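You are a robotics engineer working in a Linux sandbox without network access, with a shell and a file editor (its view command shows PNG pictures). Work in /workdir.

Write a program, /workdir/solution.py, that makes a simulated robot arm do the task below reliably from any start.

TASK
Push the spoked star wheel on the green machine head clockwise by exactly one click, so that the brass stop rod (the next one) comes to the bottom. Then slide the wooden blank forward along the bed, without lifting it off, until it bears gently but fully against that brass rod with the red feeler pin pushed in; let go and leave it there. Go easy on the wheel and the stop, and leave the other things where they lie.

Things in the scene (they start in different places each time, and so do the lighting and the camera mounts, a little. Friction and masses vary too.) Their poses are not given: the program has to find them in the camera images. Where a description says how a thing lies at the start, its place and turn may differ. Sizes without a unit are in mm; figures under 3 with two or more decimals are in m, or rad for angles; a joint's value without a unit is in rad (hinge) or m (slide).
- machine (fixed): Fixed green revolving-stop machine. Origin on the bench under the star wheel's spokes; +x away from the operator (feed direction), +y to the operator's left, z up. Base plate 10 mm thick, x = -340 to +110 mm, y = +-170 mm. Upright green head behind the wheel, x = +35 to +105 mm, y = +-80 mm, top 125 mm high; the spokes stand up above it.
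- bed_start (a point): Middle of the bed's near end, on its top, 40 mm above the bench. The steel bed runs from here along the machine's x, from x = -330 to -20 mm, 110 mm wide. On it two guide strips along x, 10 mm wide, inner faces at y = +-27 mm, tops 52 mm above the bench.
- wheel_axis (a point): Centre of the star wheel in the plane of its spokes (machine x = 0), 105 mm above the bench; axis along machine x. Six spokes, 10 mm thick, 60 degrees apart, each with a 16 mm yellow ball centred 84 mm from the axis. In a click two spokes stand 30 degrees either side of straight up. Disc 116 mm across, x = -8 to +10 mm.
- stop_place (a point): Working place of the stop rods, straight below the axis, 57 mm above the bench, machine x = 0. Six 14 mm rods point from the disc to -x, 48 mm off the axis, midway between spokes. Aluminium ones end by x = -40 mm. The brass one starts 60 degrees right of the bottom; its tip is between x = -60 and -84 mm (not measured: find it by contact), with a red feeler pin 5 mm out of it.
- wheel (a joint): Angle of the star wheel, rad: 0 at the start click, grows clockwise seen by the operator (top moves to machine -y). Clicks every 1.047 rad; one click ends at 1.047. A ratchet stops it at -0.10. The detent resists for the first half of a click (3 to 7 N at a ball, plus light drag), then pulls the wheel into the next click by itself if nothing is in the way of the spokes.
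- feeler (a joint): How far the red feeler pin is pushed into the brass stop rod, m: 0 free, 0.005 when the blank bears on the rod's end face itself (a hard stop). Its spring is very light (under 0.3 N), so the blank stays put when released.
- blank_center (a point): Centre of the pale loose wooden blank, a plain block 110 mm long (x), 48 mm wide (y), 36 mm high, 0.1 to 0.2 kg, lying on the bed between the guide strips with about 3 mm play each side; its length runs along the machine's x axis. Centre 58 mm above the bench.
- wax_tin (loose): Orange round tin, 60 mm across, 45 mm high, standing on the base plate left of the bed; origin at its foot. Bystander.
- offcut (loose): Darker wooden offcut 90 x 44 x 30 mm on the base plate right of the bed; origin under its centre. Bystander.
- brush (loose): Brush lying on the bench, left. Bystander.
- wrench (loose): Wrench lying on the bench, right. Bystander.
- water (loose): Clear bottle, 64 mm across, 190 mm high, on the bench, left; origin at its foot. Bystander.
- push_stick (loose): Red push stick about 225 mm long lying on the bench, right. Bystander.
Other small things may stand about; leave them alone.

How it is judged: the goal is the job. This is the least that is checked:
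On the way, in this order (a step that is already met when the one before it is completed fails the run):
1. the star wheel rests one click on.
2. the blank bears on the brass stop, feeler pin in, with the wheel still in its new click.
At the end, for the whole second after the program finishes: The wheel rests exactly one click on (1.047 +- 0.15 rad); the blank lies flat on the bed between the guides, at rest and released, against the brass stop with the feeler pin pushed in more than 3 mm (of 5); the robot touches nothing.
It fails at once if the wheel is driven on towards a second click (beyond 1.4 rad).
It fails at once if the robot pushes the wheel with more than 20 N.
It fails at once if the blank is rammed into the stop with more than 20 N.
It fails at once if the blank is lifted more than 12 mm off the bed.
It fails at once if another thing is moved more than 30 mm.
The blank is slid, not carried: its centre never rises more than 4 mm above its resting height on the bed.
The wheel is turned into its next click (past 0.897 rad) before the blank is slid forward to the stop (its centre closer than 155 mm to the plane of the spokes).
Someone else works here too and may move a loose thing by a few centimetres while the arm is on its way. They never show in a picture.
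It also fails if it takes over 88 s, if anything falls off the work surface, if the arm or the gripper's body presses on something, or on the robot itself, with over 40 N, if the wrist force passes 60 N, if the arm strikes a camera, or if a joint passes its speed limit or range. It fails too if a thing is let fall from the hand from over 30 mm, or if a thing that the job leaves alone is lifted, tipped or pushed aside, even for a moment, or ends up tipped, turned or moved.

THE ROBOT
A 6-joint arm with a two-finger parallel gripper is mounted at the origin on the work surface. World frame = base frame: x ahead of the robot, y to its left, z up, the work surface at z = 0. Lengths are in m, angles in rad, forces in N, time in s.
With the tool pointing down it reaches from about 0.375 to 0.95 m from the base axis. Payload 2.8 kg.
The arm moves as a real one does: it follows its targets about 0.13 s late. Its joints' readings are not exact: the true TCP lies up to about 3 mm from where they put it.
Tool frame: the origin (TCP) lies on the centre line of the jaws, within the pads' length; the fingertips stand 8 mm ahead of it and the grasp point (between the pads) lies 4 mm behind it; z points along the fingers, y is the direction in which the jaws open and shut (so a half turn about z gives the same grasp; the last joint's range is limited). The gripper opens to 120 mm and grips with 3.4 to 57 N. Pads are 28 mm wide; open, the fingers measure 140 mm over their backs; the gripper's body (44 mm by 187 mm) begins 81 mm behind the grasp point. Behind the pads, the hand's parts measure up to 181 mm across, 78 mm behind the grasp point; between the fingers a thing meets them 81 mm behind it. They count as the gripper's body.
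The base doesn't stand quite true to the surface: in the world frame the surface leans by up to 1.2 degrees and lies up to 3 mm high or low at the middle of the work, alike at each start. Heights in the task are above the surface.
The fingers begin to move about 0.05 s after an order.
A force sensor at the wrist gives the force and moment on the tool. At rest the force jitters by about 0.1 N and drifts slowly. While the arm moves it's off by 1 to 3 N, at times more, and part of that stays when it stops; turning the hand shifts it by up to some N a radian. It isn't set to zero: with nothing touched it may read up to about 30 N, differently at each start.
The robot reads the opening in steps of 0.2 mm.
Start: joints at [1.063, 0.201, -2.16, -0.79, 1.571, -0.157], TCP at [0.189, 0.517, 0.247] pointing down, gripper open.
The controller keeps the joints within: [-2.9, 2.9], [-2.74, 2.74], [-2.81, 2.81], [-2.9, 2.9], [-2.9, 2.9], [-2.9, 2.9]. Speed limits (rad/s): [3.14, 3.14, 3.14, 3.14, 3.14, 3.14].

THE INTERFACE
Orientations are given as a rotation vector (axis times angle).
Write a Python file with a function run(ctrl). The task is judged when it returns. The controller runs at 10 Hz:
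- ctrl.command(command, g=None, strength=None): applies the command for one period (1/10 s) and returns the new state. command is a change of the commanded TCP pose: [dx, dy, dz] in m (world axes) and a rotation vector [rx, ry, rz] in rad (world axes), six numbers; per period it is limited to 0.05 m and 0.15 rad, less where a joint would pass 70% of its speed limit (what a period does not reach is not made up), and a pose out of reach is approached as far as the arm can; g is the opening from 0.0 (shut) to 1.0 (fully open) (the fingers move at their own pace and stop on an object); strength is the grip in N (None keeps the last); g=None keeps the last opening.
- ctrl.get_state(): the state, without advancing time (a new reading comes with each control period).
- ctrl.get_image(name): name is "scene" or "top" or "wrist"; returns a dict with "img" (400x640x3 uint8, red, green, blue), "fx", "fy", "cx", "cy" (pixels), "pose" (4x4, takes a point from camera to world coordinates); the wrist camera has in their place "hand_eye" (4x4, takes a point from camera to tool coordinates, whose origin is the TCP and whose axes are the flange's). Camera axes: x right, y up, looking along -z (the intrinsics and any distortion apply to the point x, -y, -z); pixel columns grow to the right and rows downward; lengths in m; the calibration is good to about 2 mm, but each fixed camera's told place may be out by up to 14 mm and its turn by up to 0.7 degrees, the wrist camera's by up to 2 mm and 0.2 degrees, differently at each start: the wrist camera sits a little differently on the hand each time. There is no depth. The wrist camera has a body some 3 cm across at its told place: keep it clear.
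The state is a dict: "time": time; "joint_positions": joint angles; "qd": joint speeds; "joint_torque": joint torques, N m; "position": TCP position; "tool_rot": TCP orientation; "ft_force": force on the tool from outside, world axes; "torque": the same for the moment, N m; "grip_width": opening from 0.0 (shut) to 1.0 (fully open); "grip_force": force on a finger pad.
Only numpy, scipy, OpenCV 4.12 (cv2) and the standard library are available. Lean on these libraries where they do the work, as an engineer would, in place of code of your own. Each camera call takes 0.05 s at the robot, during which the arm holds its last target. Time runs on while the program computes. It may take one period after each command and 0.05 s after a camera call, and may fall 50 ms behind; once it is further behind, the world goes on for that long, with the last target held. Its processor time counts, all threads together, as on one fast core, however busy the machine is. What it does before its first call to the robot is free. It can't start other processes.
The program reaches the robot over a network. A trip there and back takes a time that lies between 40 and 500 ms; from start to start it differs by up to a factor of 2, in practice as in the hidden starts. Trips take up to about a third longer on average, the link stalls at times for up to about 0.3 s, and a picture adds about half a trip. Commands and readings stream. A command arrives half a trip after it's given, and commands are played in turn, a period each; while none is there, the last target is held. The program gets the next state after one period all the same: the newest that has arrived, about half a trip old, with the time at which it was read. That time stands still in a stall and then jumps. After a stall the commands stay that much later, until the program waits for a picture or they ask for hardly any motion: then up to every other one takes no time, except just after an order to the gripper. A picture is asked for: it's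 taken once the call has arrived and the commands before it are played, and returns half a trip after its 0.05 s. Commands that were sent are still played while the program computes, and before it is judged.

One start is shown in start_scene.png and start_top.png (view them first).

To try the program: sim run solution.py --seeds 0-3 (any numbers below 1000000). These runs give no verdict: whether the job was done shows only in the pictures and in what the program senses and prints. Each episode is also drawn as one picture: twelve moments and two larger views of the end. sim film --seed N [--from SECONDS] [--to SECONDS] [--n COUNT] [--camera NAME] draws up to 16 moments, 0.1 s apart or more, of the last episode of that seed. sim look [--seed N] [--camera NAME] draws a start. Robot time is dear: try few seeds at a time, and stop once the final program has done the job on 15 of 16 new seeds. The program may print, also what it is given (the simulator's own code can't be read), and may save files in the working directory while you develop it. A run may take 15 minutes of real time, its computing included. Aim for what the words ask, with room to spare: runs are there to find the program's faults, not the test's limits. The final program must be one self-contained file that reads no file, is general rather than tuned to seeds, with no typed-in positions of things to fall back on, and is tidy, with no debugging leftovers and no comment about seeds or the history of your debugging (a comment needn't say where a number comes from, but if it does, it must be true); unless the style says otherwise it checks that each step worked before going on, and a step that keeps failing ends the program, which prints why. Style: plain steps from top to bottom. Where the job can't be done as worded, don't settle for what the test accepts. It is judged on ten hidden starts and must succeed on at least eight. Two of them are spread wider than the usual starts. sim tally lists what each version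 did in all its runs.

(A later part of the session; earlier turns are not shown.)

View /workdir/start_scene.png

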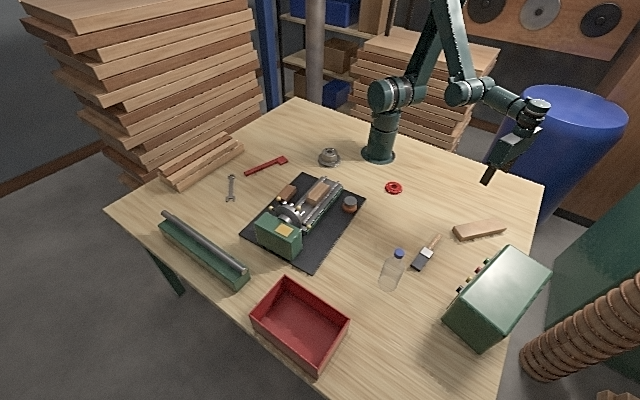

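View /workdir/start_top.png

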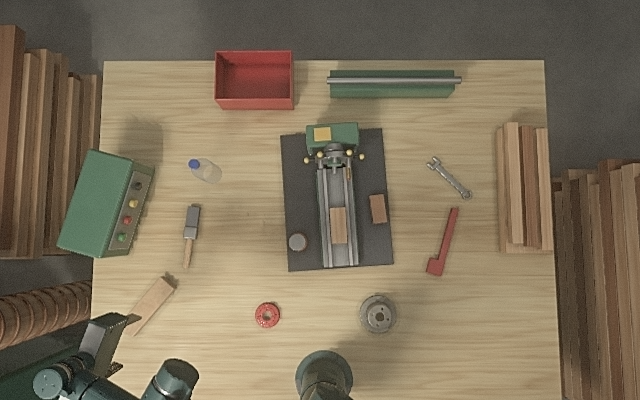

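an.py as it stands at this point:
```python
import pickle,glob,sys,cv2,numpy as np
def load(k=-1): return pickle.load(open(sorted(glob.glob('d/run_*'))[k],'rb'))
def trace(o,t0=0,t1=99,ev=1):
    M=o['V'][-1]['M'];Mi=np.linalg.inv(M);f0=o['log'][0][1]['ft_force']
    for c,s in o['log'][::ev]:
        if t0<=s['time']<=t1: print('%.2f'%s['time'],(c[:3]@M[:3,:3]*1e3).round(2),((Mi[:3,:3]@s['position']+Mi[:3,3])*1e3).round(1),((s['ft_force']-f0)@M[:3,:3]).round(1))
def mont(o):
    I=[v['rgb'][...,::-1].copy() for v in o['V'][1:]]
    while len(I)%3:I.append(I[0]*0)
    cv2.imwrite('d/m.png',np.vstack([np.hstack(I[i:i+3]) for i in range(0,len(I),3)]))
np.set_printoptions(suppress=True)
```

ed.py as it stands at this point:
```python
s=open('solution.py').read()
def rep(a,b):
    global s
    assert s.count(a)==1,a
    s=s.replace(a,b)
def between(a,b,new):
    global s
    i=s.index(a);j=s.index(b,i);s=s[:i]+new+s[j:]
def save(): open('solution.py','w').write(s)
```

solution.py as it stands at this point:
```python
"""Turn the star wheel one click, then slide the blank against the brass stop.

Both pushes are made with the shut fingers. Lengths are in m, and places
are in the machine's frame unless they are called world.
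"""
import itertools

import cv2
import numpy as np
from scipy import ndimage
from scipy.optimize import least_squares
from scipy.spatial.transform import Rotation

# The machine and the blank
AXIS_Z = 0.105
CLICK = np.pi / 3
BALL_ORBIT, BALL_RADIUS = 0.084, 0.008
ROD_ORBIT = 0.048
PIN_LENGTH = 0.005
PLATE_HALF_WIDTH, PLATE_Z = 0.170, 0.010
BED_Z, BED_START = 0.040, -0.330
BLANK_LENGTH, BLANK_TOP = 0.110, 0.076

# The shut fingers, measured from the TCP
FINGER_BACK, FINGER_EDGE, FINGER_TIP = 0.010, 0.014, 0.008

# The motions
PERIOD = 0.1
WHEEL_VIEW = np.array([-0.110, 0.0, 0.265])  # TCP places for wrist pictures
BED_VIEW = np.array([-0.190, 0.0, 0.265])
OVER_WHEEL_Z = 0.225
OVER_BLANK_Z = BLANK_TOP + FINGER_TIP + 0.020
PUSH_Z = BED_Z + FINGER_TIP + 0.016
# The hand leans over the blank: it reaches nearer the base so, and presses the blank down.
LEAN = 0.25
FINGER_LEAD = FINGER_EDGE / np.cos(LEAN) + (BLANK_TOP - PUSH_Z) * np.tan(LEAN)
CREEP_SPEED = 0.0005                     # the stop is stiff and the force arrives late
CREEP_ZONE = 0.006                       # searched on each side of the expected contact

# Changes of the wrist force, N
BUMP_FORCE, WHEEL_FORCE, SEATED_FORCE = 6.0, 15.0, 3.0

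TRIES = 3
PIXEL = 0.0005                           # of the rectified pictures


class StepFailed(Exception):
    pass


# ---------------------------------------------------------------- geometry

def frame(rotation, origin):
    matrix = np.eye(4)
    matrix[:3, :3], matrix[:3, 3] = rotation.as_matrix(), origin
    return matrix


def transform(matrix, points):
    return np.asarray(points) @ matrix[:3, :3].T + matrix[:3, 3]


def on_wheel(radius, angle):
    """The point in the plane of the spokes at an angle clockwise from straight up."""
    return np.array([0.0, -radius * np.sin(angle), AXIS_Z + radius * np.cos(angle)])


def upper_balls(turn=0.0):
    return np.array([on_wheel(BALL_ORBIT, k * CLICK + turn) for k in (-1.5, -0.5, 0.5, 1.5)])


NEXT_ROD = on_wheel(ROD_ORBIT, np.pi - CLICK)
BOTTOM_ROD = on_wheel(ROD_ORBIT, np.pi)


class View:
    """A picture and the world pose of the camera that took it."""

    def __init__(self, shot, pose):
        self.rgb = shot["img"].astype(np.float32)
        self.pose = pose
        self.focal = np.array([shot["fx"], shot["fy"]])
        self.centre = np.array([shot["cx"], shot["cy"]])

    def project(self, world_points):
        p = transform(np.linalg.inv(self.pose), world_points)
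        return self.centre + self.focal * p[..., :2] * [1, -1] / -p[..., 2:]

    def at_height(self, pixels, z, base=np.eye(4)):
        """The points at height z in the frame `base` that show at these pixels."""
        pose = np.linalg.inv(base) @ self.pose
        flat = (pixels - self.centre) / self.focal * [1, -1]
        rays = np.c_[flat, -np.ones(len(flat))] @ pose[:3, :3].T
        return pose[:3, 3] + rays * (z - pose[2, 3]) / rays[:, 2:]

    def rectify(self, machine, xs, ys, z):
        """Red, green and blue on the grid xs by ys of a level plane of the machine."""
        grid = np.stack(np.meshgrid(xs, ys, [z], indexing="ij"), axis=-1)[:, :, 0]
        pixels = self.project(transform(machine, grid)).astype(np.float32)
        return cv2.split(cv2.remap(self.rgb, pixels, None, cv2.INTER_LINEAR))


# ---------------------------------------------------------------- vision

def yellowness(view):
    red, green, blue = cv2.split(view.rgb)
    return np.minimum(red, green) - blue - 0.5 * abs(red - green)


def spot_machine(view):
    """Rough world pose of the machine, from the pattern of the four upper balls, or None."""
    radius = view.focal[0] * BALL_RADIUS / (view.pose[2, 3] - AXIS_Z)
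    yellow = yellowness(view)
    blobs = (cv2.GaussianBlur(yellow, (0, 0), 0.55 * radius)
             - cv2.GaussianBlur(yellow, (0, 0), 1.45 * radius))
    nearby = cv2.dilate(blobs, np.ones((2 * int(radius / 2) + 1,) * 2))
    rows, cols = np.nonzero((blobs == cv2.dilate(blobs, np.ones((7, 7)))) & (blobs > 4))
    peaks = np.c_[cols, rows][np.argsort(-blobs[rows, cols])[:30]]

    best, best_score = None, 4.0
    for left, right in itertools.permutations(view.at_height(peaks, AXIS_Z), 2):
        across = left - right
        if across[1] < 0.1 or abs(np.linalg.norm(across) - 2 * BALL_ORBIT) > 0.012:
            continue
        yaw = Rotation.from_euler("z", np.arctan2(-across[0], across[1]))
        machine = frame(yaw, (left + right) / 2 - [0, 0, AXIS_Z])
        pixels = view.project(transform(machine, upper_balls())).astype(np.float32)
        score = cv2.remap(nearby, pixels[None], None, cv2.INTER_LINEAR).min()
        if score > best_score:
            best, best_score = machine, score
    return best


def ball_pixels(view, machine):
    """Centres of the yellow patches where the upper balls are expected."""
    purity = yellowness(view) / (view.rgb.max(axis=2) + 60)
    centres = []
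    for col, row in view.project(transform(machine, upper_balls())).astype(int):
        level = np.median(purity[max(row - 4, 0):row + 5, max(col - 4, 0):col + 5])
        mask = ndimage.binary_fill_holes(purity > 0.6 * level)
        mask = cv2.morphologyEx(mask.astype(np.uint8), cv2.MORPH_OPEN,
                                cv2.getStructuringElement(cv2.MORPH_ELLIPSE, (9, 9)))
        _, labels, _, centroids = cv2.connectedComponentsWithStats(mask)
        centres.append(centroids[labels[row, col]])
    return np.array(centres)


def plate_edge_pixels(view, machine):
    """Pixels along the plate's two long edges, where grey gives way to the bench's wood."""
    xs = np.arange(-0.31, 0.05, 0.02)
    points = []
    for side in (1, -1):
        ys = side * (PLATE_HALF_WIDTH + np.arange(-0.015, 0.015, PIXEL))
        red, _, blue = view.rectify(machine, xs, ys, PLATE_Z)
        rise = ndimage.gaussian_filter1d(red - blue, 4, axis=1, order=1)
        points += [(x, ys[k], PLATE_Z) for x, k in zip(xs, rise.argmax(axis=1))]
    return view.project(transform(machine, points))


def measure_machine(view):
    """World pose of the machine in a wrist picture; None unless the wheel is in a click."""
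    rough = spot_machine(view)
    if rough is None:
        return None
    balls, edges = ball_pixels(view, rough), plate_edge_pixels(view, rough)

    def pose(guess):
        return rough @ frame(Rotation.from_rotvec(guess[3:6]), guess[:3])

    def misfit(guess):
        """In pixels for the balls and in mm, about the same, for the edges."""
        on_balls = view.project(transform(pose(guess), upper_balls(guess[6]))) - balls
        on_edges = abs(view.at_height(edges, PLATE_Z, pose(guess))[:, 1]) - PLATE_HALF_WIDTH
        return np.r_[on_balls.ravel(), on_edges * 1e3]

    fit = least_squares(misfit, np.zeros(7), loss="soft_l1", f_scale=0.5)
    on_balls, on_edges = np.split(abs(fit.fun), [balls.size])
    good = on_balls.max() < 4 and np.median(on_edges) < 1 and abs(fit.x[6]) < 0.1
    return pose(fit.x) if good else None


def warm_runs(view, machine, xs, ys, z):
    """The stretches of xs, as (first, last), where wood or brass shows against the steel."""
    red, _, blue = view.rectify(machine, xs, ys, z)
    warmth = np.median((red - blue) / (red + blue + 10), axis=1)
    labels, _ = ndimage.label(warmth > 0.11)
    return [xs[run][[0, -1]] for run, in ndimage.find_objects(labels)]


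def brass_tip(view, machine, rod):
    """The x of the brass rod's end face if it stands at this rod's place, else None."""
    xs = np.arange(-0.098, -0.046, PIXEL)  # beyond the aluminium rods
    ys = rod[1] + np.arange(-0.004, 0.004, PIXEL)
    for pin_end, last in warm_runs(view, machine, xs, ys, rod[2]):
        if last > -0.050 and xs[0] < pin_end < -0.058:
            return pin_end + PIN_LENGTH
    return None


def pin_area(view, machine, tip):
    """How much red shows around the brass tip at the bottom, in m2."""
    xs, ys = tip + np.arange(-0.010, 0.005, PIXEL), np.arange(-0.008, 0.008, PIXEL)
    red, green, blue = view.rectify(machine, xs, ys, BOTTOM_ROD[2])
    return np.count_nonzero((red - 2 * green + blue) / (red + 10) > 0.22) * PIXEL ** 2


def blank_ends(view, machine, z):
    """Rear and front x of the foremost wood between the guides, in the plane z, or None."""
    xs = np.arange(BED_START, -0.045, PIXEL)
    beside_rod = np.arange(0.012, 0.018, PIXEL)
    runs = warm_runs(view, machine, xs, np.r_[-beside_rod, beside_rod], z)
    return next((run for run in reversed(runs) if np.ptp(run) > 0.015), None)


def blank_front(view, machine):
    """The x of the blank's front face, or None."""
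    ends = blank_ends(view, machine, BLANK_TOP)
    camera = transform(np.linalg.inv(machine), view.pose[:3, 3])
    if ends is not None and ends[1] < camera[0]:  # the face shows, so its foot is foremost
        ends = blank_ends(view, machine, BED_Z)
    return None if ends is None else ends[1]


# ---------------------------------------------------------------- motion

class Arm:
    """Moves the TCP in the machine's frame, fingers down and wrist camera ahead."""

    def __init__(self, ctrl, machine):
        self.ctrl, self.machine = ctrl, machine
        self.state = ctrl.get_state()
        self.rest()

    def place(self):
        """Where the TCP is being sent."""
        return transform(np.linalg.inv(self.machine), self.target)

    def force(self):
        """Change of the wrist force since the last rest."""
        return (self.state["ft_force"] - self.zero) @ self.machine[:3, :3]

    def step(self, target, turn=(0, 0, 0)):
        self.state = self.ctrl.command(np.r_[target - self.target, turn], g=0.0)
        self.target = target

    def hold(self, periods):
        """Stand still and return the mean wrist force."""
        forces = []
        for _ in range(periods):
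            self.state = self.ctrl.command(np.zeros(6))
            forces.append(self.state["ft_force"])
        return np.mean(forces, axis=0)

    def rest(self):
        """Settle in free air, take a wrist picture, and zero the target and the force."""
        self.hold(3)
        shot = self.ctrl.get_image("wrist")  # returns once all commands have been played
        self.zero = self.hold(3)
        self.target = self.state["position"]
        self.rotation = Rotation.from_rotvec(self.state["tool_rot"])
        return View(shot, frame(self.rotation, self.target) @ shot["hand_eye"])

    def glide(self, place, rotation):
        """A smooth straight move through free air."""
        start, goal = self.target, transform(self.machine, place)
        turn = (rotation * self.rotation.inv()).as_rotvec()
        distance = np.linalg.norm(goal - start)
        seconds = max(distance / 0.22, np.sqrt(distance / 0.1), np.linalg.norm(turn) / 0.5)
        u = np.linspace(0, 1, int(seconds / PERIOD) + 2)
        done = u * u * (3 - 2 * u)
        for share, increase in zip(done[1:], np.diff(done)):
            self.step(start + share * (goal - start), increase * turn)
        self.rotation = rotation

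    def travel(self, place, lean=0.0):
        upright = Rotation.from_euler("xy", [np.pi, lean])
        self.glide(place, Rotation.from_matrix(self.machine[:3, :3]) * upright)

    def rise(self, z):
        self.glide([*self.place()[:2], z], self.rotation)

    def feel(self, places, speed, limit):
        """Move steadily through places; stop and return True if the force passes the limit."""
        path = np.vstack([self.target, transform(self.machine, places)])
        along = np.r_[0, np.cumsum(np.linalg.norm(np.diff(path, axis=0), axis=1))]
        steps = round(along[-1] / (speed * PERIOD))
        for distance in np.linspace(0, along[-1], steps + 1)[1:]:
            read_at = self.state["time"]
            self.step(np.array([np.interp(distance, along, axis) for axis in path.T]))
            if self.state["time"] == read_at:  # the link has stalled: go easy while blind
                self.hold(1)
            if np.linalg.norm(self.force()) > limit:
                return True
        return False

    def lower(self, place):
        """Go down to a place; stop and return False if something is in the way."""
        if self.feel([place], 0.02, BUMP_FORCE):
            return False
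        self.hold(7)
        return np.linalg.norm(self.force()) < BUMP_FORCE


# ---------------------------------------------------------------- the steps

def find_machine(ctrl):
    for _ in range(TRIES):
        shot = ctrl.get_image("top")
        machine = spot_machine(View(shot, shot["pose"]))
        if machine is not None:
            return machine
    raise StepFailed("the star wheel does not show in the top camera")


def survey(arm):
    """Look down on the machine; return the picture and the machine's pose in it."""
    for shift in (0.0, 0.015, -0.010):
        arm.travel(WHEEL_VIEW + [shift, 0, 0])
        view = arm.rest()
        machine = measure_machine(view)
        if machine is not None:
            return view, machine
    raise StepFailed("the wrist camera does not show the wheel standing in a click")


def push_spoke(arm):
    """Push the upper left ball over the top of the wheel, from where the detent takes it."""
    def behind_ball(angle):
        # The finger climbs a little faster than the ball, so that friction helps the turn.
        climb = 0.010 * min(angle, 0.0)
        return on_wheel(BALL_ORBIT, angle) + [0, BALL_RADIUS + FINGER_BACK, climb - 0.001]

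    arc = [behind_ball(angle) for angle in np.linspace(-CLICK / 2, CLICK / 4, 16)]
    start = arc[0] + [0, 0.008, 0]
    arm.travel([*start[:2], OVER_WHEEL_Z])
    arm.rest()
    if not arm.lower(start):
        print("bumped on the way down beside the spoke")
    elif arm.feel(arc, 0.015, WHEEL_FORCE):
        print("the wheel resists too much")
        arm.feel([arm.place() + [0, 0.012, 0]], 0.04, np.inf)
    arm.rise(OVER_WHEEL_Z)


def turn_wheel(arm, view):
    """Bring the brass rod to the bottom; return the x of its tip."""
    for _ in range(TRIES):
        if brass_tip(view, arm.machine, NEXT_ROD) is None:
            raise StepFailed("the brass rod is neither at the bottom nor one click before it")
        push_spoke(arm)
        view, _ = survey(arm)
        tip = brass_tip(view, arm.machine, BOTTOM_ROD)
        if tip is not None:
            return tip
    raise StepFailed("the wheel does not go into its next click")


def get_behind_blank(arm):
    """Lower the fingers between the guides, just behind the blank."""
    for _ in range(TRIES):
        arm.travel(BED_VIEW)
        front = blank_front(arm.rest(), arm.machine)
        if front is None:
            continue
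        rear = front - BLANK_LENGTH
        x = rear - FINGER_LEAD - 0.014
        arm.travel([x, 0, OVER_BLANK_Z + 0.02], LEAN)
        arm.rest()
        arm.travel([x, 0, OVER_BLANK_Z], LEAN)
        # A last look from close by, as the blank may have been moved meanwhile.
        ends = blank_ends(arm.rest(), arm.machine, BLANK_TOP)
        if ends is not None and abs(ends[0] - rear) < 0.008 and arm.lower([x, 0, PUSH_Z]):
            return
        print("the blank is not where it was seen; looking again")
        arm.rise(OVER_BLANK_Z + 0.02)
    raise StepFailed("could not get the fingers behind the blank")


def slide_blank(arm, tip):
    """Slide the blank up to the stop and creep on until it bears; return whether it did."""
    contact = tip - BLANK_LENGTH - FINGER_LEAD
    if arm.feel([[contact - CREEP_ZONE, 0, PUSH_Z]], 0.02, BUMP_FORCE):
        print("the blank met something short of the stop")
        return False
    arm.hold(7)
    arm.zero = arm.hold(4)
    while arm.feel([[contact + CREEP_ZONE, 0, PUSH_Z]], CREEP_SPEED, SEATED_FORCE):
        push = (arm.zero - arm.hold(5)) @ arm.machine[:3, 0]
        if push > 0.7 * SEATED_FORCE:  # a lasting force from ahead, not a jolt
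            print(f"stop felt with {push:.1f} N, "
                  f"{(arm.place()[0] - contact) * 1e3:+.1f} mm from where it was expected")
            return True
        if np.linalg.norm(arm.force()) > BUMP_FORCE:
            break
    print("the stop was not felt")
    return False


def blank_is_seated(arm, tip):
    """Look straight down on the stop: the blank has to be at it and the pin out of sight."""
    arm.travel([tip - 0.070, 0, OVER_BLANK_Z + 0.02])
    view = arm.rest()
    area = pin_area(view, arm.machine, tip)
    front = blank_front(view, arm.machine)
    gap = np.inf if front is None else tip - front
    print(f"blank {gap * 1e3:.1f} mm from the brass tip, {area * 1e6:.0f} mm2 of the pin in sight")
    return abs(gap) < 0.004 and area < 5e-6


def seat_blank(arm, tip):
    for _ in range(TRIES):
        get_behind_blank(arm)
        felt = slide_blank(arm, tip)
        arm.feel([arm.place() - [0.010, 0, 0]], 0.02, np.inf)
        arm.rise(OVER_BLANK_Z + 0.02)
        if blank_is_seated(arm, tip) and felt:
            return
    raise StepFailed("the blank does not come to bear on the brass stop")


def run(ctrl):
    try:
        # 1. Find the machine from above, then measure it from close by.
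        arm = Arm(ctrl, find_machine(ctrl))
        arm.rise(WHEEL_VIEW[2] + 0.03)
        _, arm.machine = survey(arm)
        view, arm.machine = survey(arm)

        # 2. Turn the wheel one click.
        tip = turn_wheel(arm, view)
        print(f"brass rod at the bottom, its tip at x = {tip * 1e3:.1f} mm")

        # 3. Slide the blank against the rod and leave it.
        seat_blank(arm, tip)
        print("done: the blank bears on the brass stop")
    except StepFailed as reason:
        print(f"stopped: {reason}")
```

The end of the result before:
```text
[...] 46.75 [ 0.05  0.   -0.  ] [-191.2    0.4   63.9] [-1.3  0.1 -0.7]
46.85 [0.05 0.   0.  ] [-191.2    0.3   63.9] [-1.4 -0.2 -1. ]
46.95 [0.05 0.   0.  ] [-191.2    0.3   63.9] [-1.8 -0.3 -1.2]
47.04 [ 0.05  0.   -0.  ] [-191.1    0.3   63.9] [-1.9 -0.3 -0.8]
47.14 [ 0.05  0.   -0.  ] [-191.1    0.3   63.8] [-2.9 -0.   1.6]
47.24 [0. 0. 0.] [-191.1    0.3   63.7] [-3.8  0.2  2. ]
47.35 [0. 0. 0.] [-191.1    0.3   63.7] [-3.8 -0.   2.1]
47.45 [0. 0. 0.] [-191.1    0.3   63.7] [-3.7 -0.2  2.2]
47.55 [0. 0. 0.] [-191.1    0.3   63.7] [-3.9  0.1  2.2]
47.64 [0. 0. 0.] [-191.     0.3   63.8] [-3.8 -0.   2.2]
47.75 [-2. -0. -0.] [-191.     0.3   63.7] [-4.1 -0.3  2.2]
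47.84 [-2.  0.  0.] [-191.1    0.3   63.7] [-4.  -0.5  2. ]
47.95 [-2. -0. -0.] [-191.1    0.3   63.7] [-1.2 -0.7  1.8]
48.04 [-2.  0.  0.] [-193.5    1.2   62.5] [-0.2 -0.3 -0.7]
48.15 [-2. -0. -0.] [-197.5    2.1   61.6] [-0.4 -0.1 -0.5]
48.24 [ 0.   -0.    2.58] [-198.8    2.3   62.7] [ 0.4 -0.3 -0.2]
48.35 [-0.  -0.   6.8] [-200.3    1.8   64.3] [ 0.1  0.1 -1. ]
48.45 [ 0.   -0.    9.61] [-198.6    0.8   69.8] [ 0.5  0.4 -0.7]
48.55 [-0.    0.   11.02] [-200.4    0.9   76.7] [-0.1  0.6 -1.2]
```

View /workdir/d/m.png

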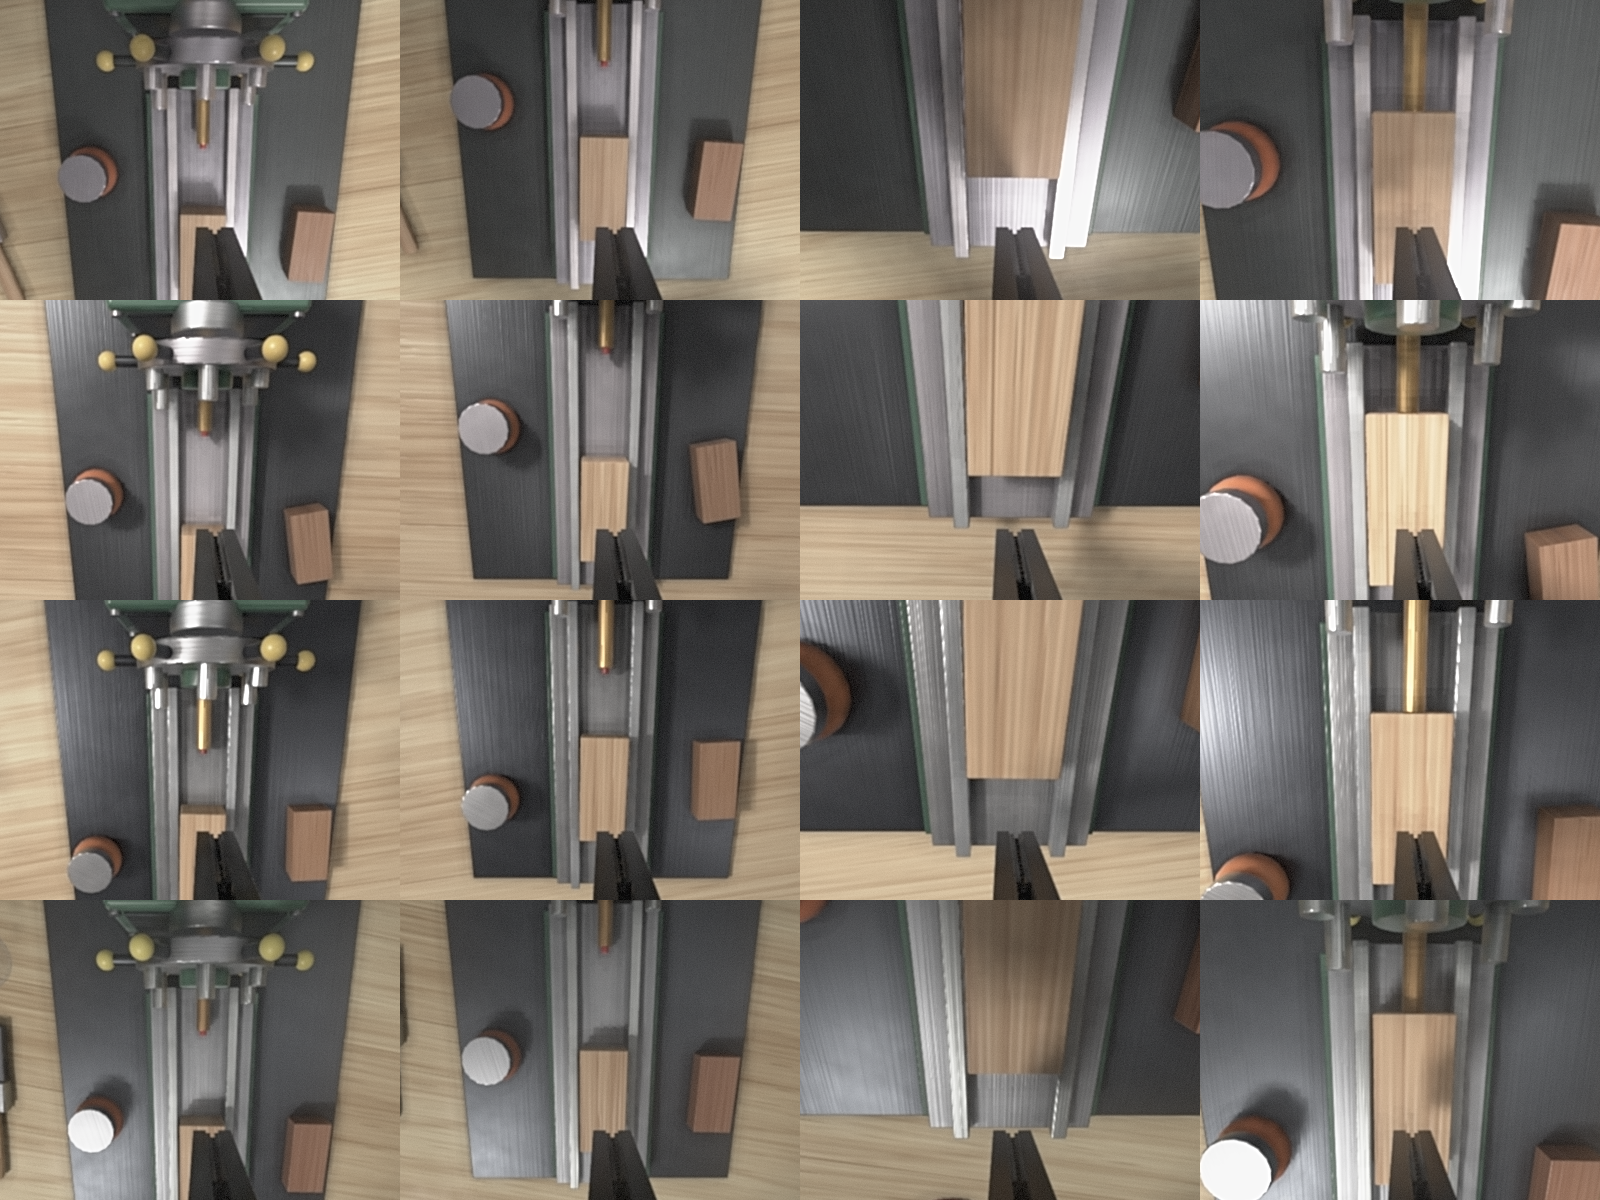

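```bash
cd /workdir; cat > mg.py <<'E'
from an import *
import solution as S,sys
for k in range(-int(sys.argv[1]),0):
    o=load(k);V=[]
    for d in o['V']:
        v=S.View.__new__(S.View);v.__dict__=dict(d,rgb=d['rgb'].astype(np.float32));V.append(v)
    M=V[-1].M
    def w(v,x0,x1,ys,z):
        r,g,b=v.rectify(M,np.arange(x0,x1,.0005),ys,z);a=np.median((r-b)/(r+b+10),axis=1);return '%.2f..%.2f'%(a.min(),a.max())
    tip=S.brass_tip(V[4],M,S.BOTTOM_ROD);t2=S.brass_tip(V[2],M,S.NEXT_ROD);f=S.blank_front(V[5],M)
    y=np.arange(-.004,.004,.0005);b=np.r_[np.arange(-.018,-.012,.0005),np.arange(.012,.018,.0005)]
    print('tip',round(tip,4),round(t2,4),'next',w(V[2],tip,-.046,y+S.NEXT_ROD[1],.081),'bot',w(V[4],tip,-.046,y,.057),'bg',w(V[4],-.105,tip-.009,y,.057),w(V[2],-.105,tip-.009,y+S.NEXT_ROD[1],.081),
      '| blank',w(V[5],f-.04,f-.003,b,.076),w(V[7],f-.107,f-.06,b,.076),w(V[-1],tip-.04,tip-.003,b,.076),'bg',w(V[5],f+.012,-.045,b,.076),w(V[7],f-.122,f-.114,b,.076),w(V[-1],tip+.004,-.045,b,.076),'rear err',round((S.blank_ends(V[7],M,.076)[0]-f+.11)*1e3,1),'pin',S.pin_area(V[5],M,tip)*1e6)
E
python3 mg.py 5
```

```text
tip -0.0695 -0.0695 next 0.22..0.25 bot 0.20..0.23 bg 0.00..0.01 0.00..0.01 | blank 0.16..0.17 0.15..0.17 0.16..0.17 bg 0.00..0.01 0.00..0.01 0.00..0.01 rear err 1.5 pin 28.0
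tip -0.076 -0.0755 next 0.19..0.23 bot 0.20..0.23 bg -0.00..0.01 -0.00..0.00 | blank 0.15..0.16 0.13..0.16 0.16..0.16 bg 0.00..0.01 0.00..0.00 0.00..0.01 rear err 2.0 pin 29.749999999999996
tip -0.0635 -0.064 next 0.23..0.25 bot 0.21..0.25 bg 0.01..0.02 0.01..0.02 | blank 0.17..0.18 0.16..0.18 0.13..0.14 bg 0.01..0.03 0.01..0.01 0.02..0.03 rear err 0.5 pin 37.0
tip -0.0815 -0.0825 next 0.18..0.22 bot 0.15..0.20 bg 0.01..0.02 0.01..0.03 | blank 0.17..0.18 0.18..0.18 0.16..0.17 bg 0.01..0.02 0.01..0.01 0.01..0.02 rear err -0.0 pin 21.75
tip -0.0625 -0.0625 next 0.21..0.22 bot 0.20..0.21 bg 0.00..0.01 0.00..0.01 | blank 0.16..0.17 0.09..0.16 0.16..0.17 bg 0.00..0.02 0.00..0.01 0.01..0.04 rear err 3.5 pin 31.0
```

```bash
cd /workdir; python3 - <<'E'
from ed import *
rep("warmth > 0.11","warmth > 0.075")
between("    for shift in (0.0, 0.015","        view = arm.rest()","""    for shift in ([0, 0, 0], [0.015, 0.02, 0], [0.015, -0.02, 0]):
        arm.travel(WHEEL_VIEW + shift)
""")
rep("def lower(self, place):","def lower(self, place, speed):")
rep("self.feel([place], 0.02, BUMP_FORCE)","self.feel([place], speed, BUMP_FORCE)")
rep("arm.lower(start)","arm.lower(start, 0.02)")
rep('''        # A last look from close by, as the blank may have been moved meanwhile.
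        ends = blank_ends(arm.rest(), arm.machine, BLANK_TOP)
        if ends is not None and abs(ends[0] - rear) < 0.008 and arm.lower([x, 0, PUSH_Z]):
''','''        if blank_is_still_at(arm, rear) and arm.lower([x, 0, PUSH_Z], 0.008):
''')
rep('''def get_behind_blank(arm):''','''def blank_is_still_at(arm, rear):
    """A last look from close by, as someone may have moved the blank meanwhile."""
    ends = blank_ends(arm.rest(), arm.machine, BLANK_TOP)
    limit = BED_START + 0.025  # further back, the blank merges with the bench in the picture
    return ends is not None and abs(max(ends[0], limit) - max(rear, limit)) < 0.008


def get_behind_blank(arm):''')
rep("abs(gap) < 0.004","abs(gap) < 0.003")
rep("""Both pushes are made with the shut fingers. Lengths are in m, and places
are in the machine's frame unless they are called world.""","""Both pushes are made with the shut fingers. Lengths are in m, and places are in the
machine's frame unless they are called world.""")
save()
E
cat > inj.py <<'E'

# faults: first wheel push stops short, first blank sighting is 25 mm off
_feel=Arm.feel;_n=[0,0]
def feel(self,places,speed,limit):
    if limit==WHEEL_FORCE and not _n[0]:
        _n[0]=1;places=list(places[:4])+list(places[2::-1])+[places[0]+[0,.006,0]]
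    return _feel(self,places,speed,limit)
Arm.feel=feel
_bf=blank_front
def blank_front(v,m):
    f=_bf(v,m)
    if not _n[1]: _n[1]=1;return f+0.025
    return f
E
cat solution.py rec.py inj.py > dev.py; sim run dev.py --seeds 5-5; cat solution.py rec.py > dev.py;  sim run dev.py --seeds 6-8; python3 mg.py 3
```

```text
seed 5: ran (70.83 s)
  peaks (forces smoothed over 0.04 s; joint_speed as a share of its limit): {'wrist_N': 6.44, 'joint_speed': 0.18}
  printed:
    M (array([ 0.6825,  0.1512, -0.0078]), array([-0.01,  1.4 , -5.27]))
    M (array([ 0.6834,  0.1522, -0.0072]), array([ 0.08,  1.2 , -5.19]))
    M (array([ 0.6833,  0.1512, -0.0073]), array([ 0.09,  1.25, -5.25]))
    M (array([ 0.6829,  0.1522, -0.0074]), array([ 0.03,  1.24, -5.22]))
    brass rod at the bottom, its tip at x = -61.5 mm
    the blank is not where it was seen; looking again
    stop felt with 4.8 N, -0.1 mm from where it was expected
    blank -2.0 mm from the brass tip, 0 mm2 of the pin in sight
    done: the blank bears on the brass stop
seed 5 drawn, picture: /workdir/pics/film_8_5.png
1 run
seed 6: ran (55.63 s)
  peaks (forces smoothed over 0.04 s; joint_speed as a share of its limit): {'wrist_N': 10.97, 'joint_speed': 0.23}
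  printed:
    M (array([ 0.7123, -0.1098, -0.007 ]), array([ 0.23,  1.29, -2.98]))
    M (array([ 0.7118, -0.1086, -0.007 ]), array([ 0.16,  1.27, -2.9 ]))
    M (array([ 0.7116, -0.1096, -0.0074]), array([ 0.23,  1.27, -2.98]))
    brass rod at the bottom, its tip at x = -69.0 mm
    stop felt with 4.0 N, +1.7 mm from where it was expected
    blank -0.5 mm from the brass tip, 0 mm2 of the pin in sight
    done: the blank bears on the brass stop
seed 7: ran (56.39 s)
  peaks (forces smoothed over 0.04 s; joint_speed as a share of its limit): {'wrist_N': 8.31, 'joint_speed': 0.18}
  printed:
    M (array([ 0.6953,  0.1687, -0.0078]), array([ 0.02,  1.69, -6.19]))
    M (array([ 0.6952,  0.169 , -0.0076]), array([ 0.08,  1.62, -6.2 ]))
    M (array([ 0.6952,  0.1691, -0.0075]), array([ 0.04,  1.63, -6.16]))
    brass rod at the bottom, its tip at x = -67.5 mm
    stop felt with 4.8 N, +1.4 mm from where it was expected
    blank -2.5 mm from the brass tip, 0 mm2 of the pin in sight
    done: the blank bears on the brass stop
seed 8: ran (55.33 s)
  peaks (forces smoothed over 0.04 s; joint_speed as a share of its limit): {'wrist_N': 7.81, 'joint_speed': 0.21}
  printed:
    M (array([ 0.7154,  0.0289, -0.0074]), array([0.37, 1.55, 6.42]))
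    M (array([ 0.7152,  0.0299, -0.0073]), array([0.38, 1.43, 6.51]))
    M (array([ 0.7153,  0.0293, -0.0073]), array([0.35, 1.44, 6.49]))
    brass rod at the bottom, its tip at x = -65.5 mm
    stop felt with 3.4 N, +1.4 mm from where it was expected
    blank -0.0 mm from the brass tip, 0 mm2 of the pin in sight
    done: the blank bears on the brass stop
seed 6 drawn, picture: /workdir/pics/film_11_6.png
seed 7 drawn, picture: /workdir/pics/film_11_7.png
seed 8 drawn, picture: /workdir/pics/film_11_8.png
3 run
tip -0.0655 -0.0655 next 0.20..0.24 bot 0.20..0.24 bg -0.01..-0.01 -0.01..-0.01 | blank 0.16..0.17 0.14..0.17 0.15..0.16 bg -0.01..-0.01 -0.01..-0.01 -0.01..-0.01 rear err 0.5 pin 31.0
tip -0.069 -0.0685 next 0.22..0.26 bot 0.21..0.25 bg 0.01..0.02 0.01..0.02 | blank 0.15..0.18 0.16..0.18 0.17..0.18 bg 0.01..0.02 0.01..0.01 0.02..0.02 rear err -0.0 pin 31.25
tip -0.0675 -0.0695 next 0.21..0.25 bot 0.21..0.23 bg 0.01..0.01 0.00..0.02 | blank 0.15..0.16 0.16..0.17 0.13..0.16 bg 0.00..0.02 0.00..0.01 0.01..0.05 rear err -1.5 pin 24.5
```

```bash
cd /workdir; python3 -c "
from an import *
import solution as S
for k in (-3,-2,-1):
    o=load(k);M=o['V'][-1]['M']
    T=np.array([s['time'] for c,s in o['log']]);F=np.array([s['ft_force'] for c,s in o['log']])@M[:3,:3];P=S.transform(np.linalg.inv(M),[s['position'] for c,s in o['log']])
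    F-=F[0];n=np.linalg.norm(F,axis=1);w=P[:,2]<.07;print(M[:3,3],n[~w].max(),n[w].max())
    if abs(M[1,3]+.109)<.003:
        t=T[n.argmax()];trace(o,t-3,t+3)
"
```

```text
[ 0.71522921  0.02991987 -0.00734482] 8.395075252017135 5.871536942493394
[ 0.71182754 -0.10863239 -0.00696858] 11.37441589493587 8.197291901878682
12.13 [0. 0. 0.] [  0.   68.5 171.3] [ 0.1 -0.   0.1]
12.22 [0. 0. 0.] [  0.1  68.5 171.4] [-0.  -0.   0.2]
12.22 [0. 0. 0.] [  0.1  68.5 171.4] [-0.  -0.   0.2]
12.43 [ 0.   -1.51  0.  ] [  0.   68.5 171.4] [-0.1 -0.1  0.3]
12.53 [-0.   -1.51  0.  ] [  0.   68.5 171.4] [-0.1 -0.3  0.4]
12.63 [ 0.   -1.51  0.  ] [  0.   68.5 171.3] [ 0.1 -0.4  0.4]
12.73 [ 0.   -1.51 -0.  ] [  0.1  67.4 171.4] [-0.3 -0.2  0.1]
12.83 [-0.   -1.51  0.  ] [ -0.   65.1 171.3] [-0.3  0.2 -0.1]
12.93 [ 0.   -1.33  0.6 ] [ -0.   63.  171.4] [0.1 0.3 0.2]
13.03 [-0.   -1.25  0.85] [ -0.1  61.  171.4] [-0.1  0.1 -0.5]
13.13 [ 0.   -1.25  0.85] [  0.   60.3 171.6] [-0.8  2.1  1.3]
13.23 [-0.   -1.28  0.81] [  0.2  59.5 171.9] [-1.4  3.3  3.1]
13.33 [-0.   -1.29  0.79] [  0.4  58.6 172.1] [-1.2  4.   4.1]
13.43 [ 0.   -1.29  0.79] [  0.5  57.7 172.4] [-1.1  5.5  6.2]
13.53 [-0.   -1.31  0.75] [  0.5  57.  172.6] [-0.4  7.1  7.7]
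13.63 [-0.   -1.33  0.72] [  0.4  55.8 173.4] [1.  6.7 6.9]
13.73 [ 0.   -1.33  0.72] [  0.4  54.6 174. ] [2.2 6.6 6.3]
13.83 [ 0.   -1.34  0.69] [  0.3  53.4 174.7] [2.9 6.7 6.8]
13.93 [-0.   -1.36  0.65] [  0.3  52.3 175.4] [3.8 7.  6.1]
14.03 [-0.   -1.36  0.65] [  0.3  51.  176.1] [3.1 7.2 6.4]
14.13 [-0.   -1.38  0.62] [  0.3  49.7 176.7] [2.9 7.5 6.5]
14.23 [-0.   -1.39  0.59] [  0.3  48.5 177.3] [3.1 7.6 6.2]
14.33 [-0.   -1.39  0.59] [  0.3  47.2 177.9] [3.  7.9 6.3]
14.43 [-0.   -1.41  0.56] [  0.3  46.  178.5] [2.6 8.  6.7]
14.53 [ 0.   -1.42  0.52] [  0.4  44.5 179.1] [2.7 7.7 6.7]
14.59 [ 0.   -1.42  0.52] [  0.4  43.7 179.4] [3.  8.2 6.9]
14.59 [-0.   -1.43  0.49] [  0.4  43.7 179.4] [3.  8.2 6.9]
14.83 [0. 0. 0.] [  0.4  40.4 180.7] [2.4 7.1 7.3]
14.93 [-0.   -1.45  0.44] [  0.4  40.  180.8] [2.2 7.5 7.4]
15.03 [-0.   -1.45  0.44] [  0.4  39.4 181.1] [2.7 7.8 7.5]
15.13 [ 0.   -1.45  0.41] [  0.4  38.  181.5] [2.6 8.2 7.5]
15.23 [-0.   -1.47  0.37] [  0.4  36.5 182. ] [2.2 7.4 8. ]
15.33 [-0.   -1.47  0.37] [  0.4  34.9 182.5] [1.6 7.  7.9]
15.43 [ 0.   -1.47  0.34] [  0.4  33.2 183. ] [1.6 7.4 8. ]
15.53 [-0.   -1.48  0.29] [  0.1  31.4 182.8] [2.3 5.8 5.8]
15.63 [ 0.   -1.48  0.29] [ -0.5  29.6 182.3] [2.5 5.1 4.9]
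15.73 [-0.   -1.49  0.26] [ -1.   27.6 182. ] [2.  5.1 4.4]
15.83 [-0.   -1.5   0.22] [ -1.6  25.5 181.7] [3.2 3.4 1.2]
15.93 [ 0.   -1.5   0.22] [ -2.2  22.8 182.4] [ 1.5  2.1 -1.5]
16.03 [-0.   -1.5   0.08] [ -2.3  20.5 183.5] [-0.3  1.4 -1.2]
16.13 [ 0.   -1.51 -0.04] [ -1.3  18.6 185.6] [-0.8  0.8 -0.1]
16.23 [ 0.   -1.51 -0.04] [ -0.4  16.8 187.2] [-0.1  0.1  0.2]
16.33 [-0.   -1.51 -0.09] [ -0.2  15.3 187.8] [-0.1  0.  -0.2]
16.43 [ 0.   -1.51 -0.12] [ -0.2  14.  187.8] [0.4 0.2 0. ]
16.53 [ 0.   -1.51 -0.12] [ -0.1  12.6 188. ] [ 0.1 -0.2  0.4]
16.62 [-0.   -1.5  -0.18] [  0.   11.6 188.2] [ 0.4 -0.1 -0.4]
16.73 [ 0.  -1.5 -0.2] [  0.1  10.2 188.4] [ 0.4  0.  -0.2]
16.83 [-0.  -1.5 -0.2] [  0.2   8.8 188.6] [0.  0.2 0. ]
16.93 [-0.   -1.49 -0.26] [  0.2   7.3 188.8] [0.1 0.2 0.3]
17.03 [ 0.   -1.49 -0.28] [  0.2   5.9 188.9] [ 0.1 -0.4 -0.4]
17.05 [-0.   -1.49 -0.28] [  0.2   5.6 188.9] [ 0.  -0.1  0.1]
17.23 [ 0.   -1.47 -0.35] [  0.3   3.  189.2] [-0.3  0.2  0.2]
17.33 [-0.   -1.47 -0.35] [ -0.    2.3 187.7] [-0.3  0.6 -0.5]
17.43 [-0.   -1.47 -0.35] [ -0.2   1.3 186.6] [ 0.2  0.5 -0.1]
17.53 [0.   0.   2.21] [ -0.6  -0.  185.6] [ 0.5  0.4 -0.1]
17.63 [-0.    0.    5.69] [ -0.8  -1.5 184.8] [-0.3  0.2 -0.4]
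17.73 [ 0.   -0.    7.79] [ -0.5  -3.  184.9] [ 0.2 -0.1 -0.3]
17.83 [0.   0.   8.48] [  0.   -3.5 185.5] [ 0.   0.1 -0.1]
17.93 [ 0.   -0.    7.79] [ -0.6  -3.4 186.6] [-0.  -0.5 -1.3]
18.03 [-0.    0.    5.69] [ -0.4  -3.3 194.7] [ 0.2  0.5 -0.4]
18.13 [0.   0.   2.21] [  0.6  -3.6 205.8] [ 0.6 -0.4  0.3]
[ 0.69515555  0.16898621 -0.00756417] 4.3800336109202105 8.416187750696997
```

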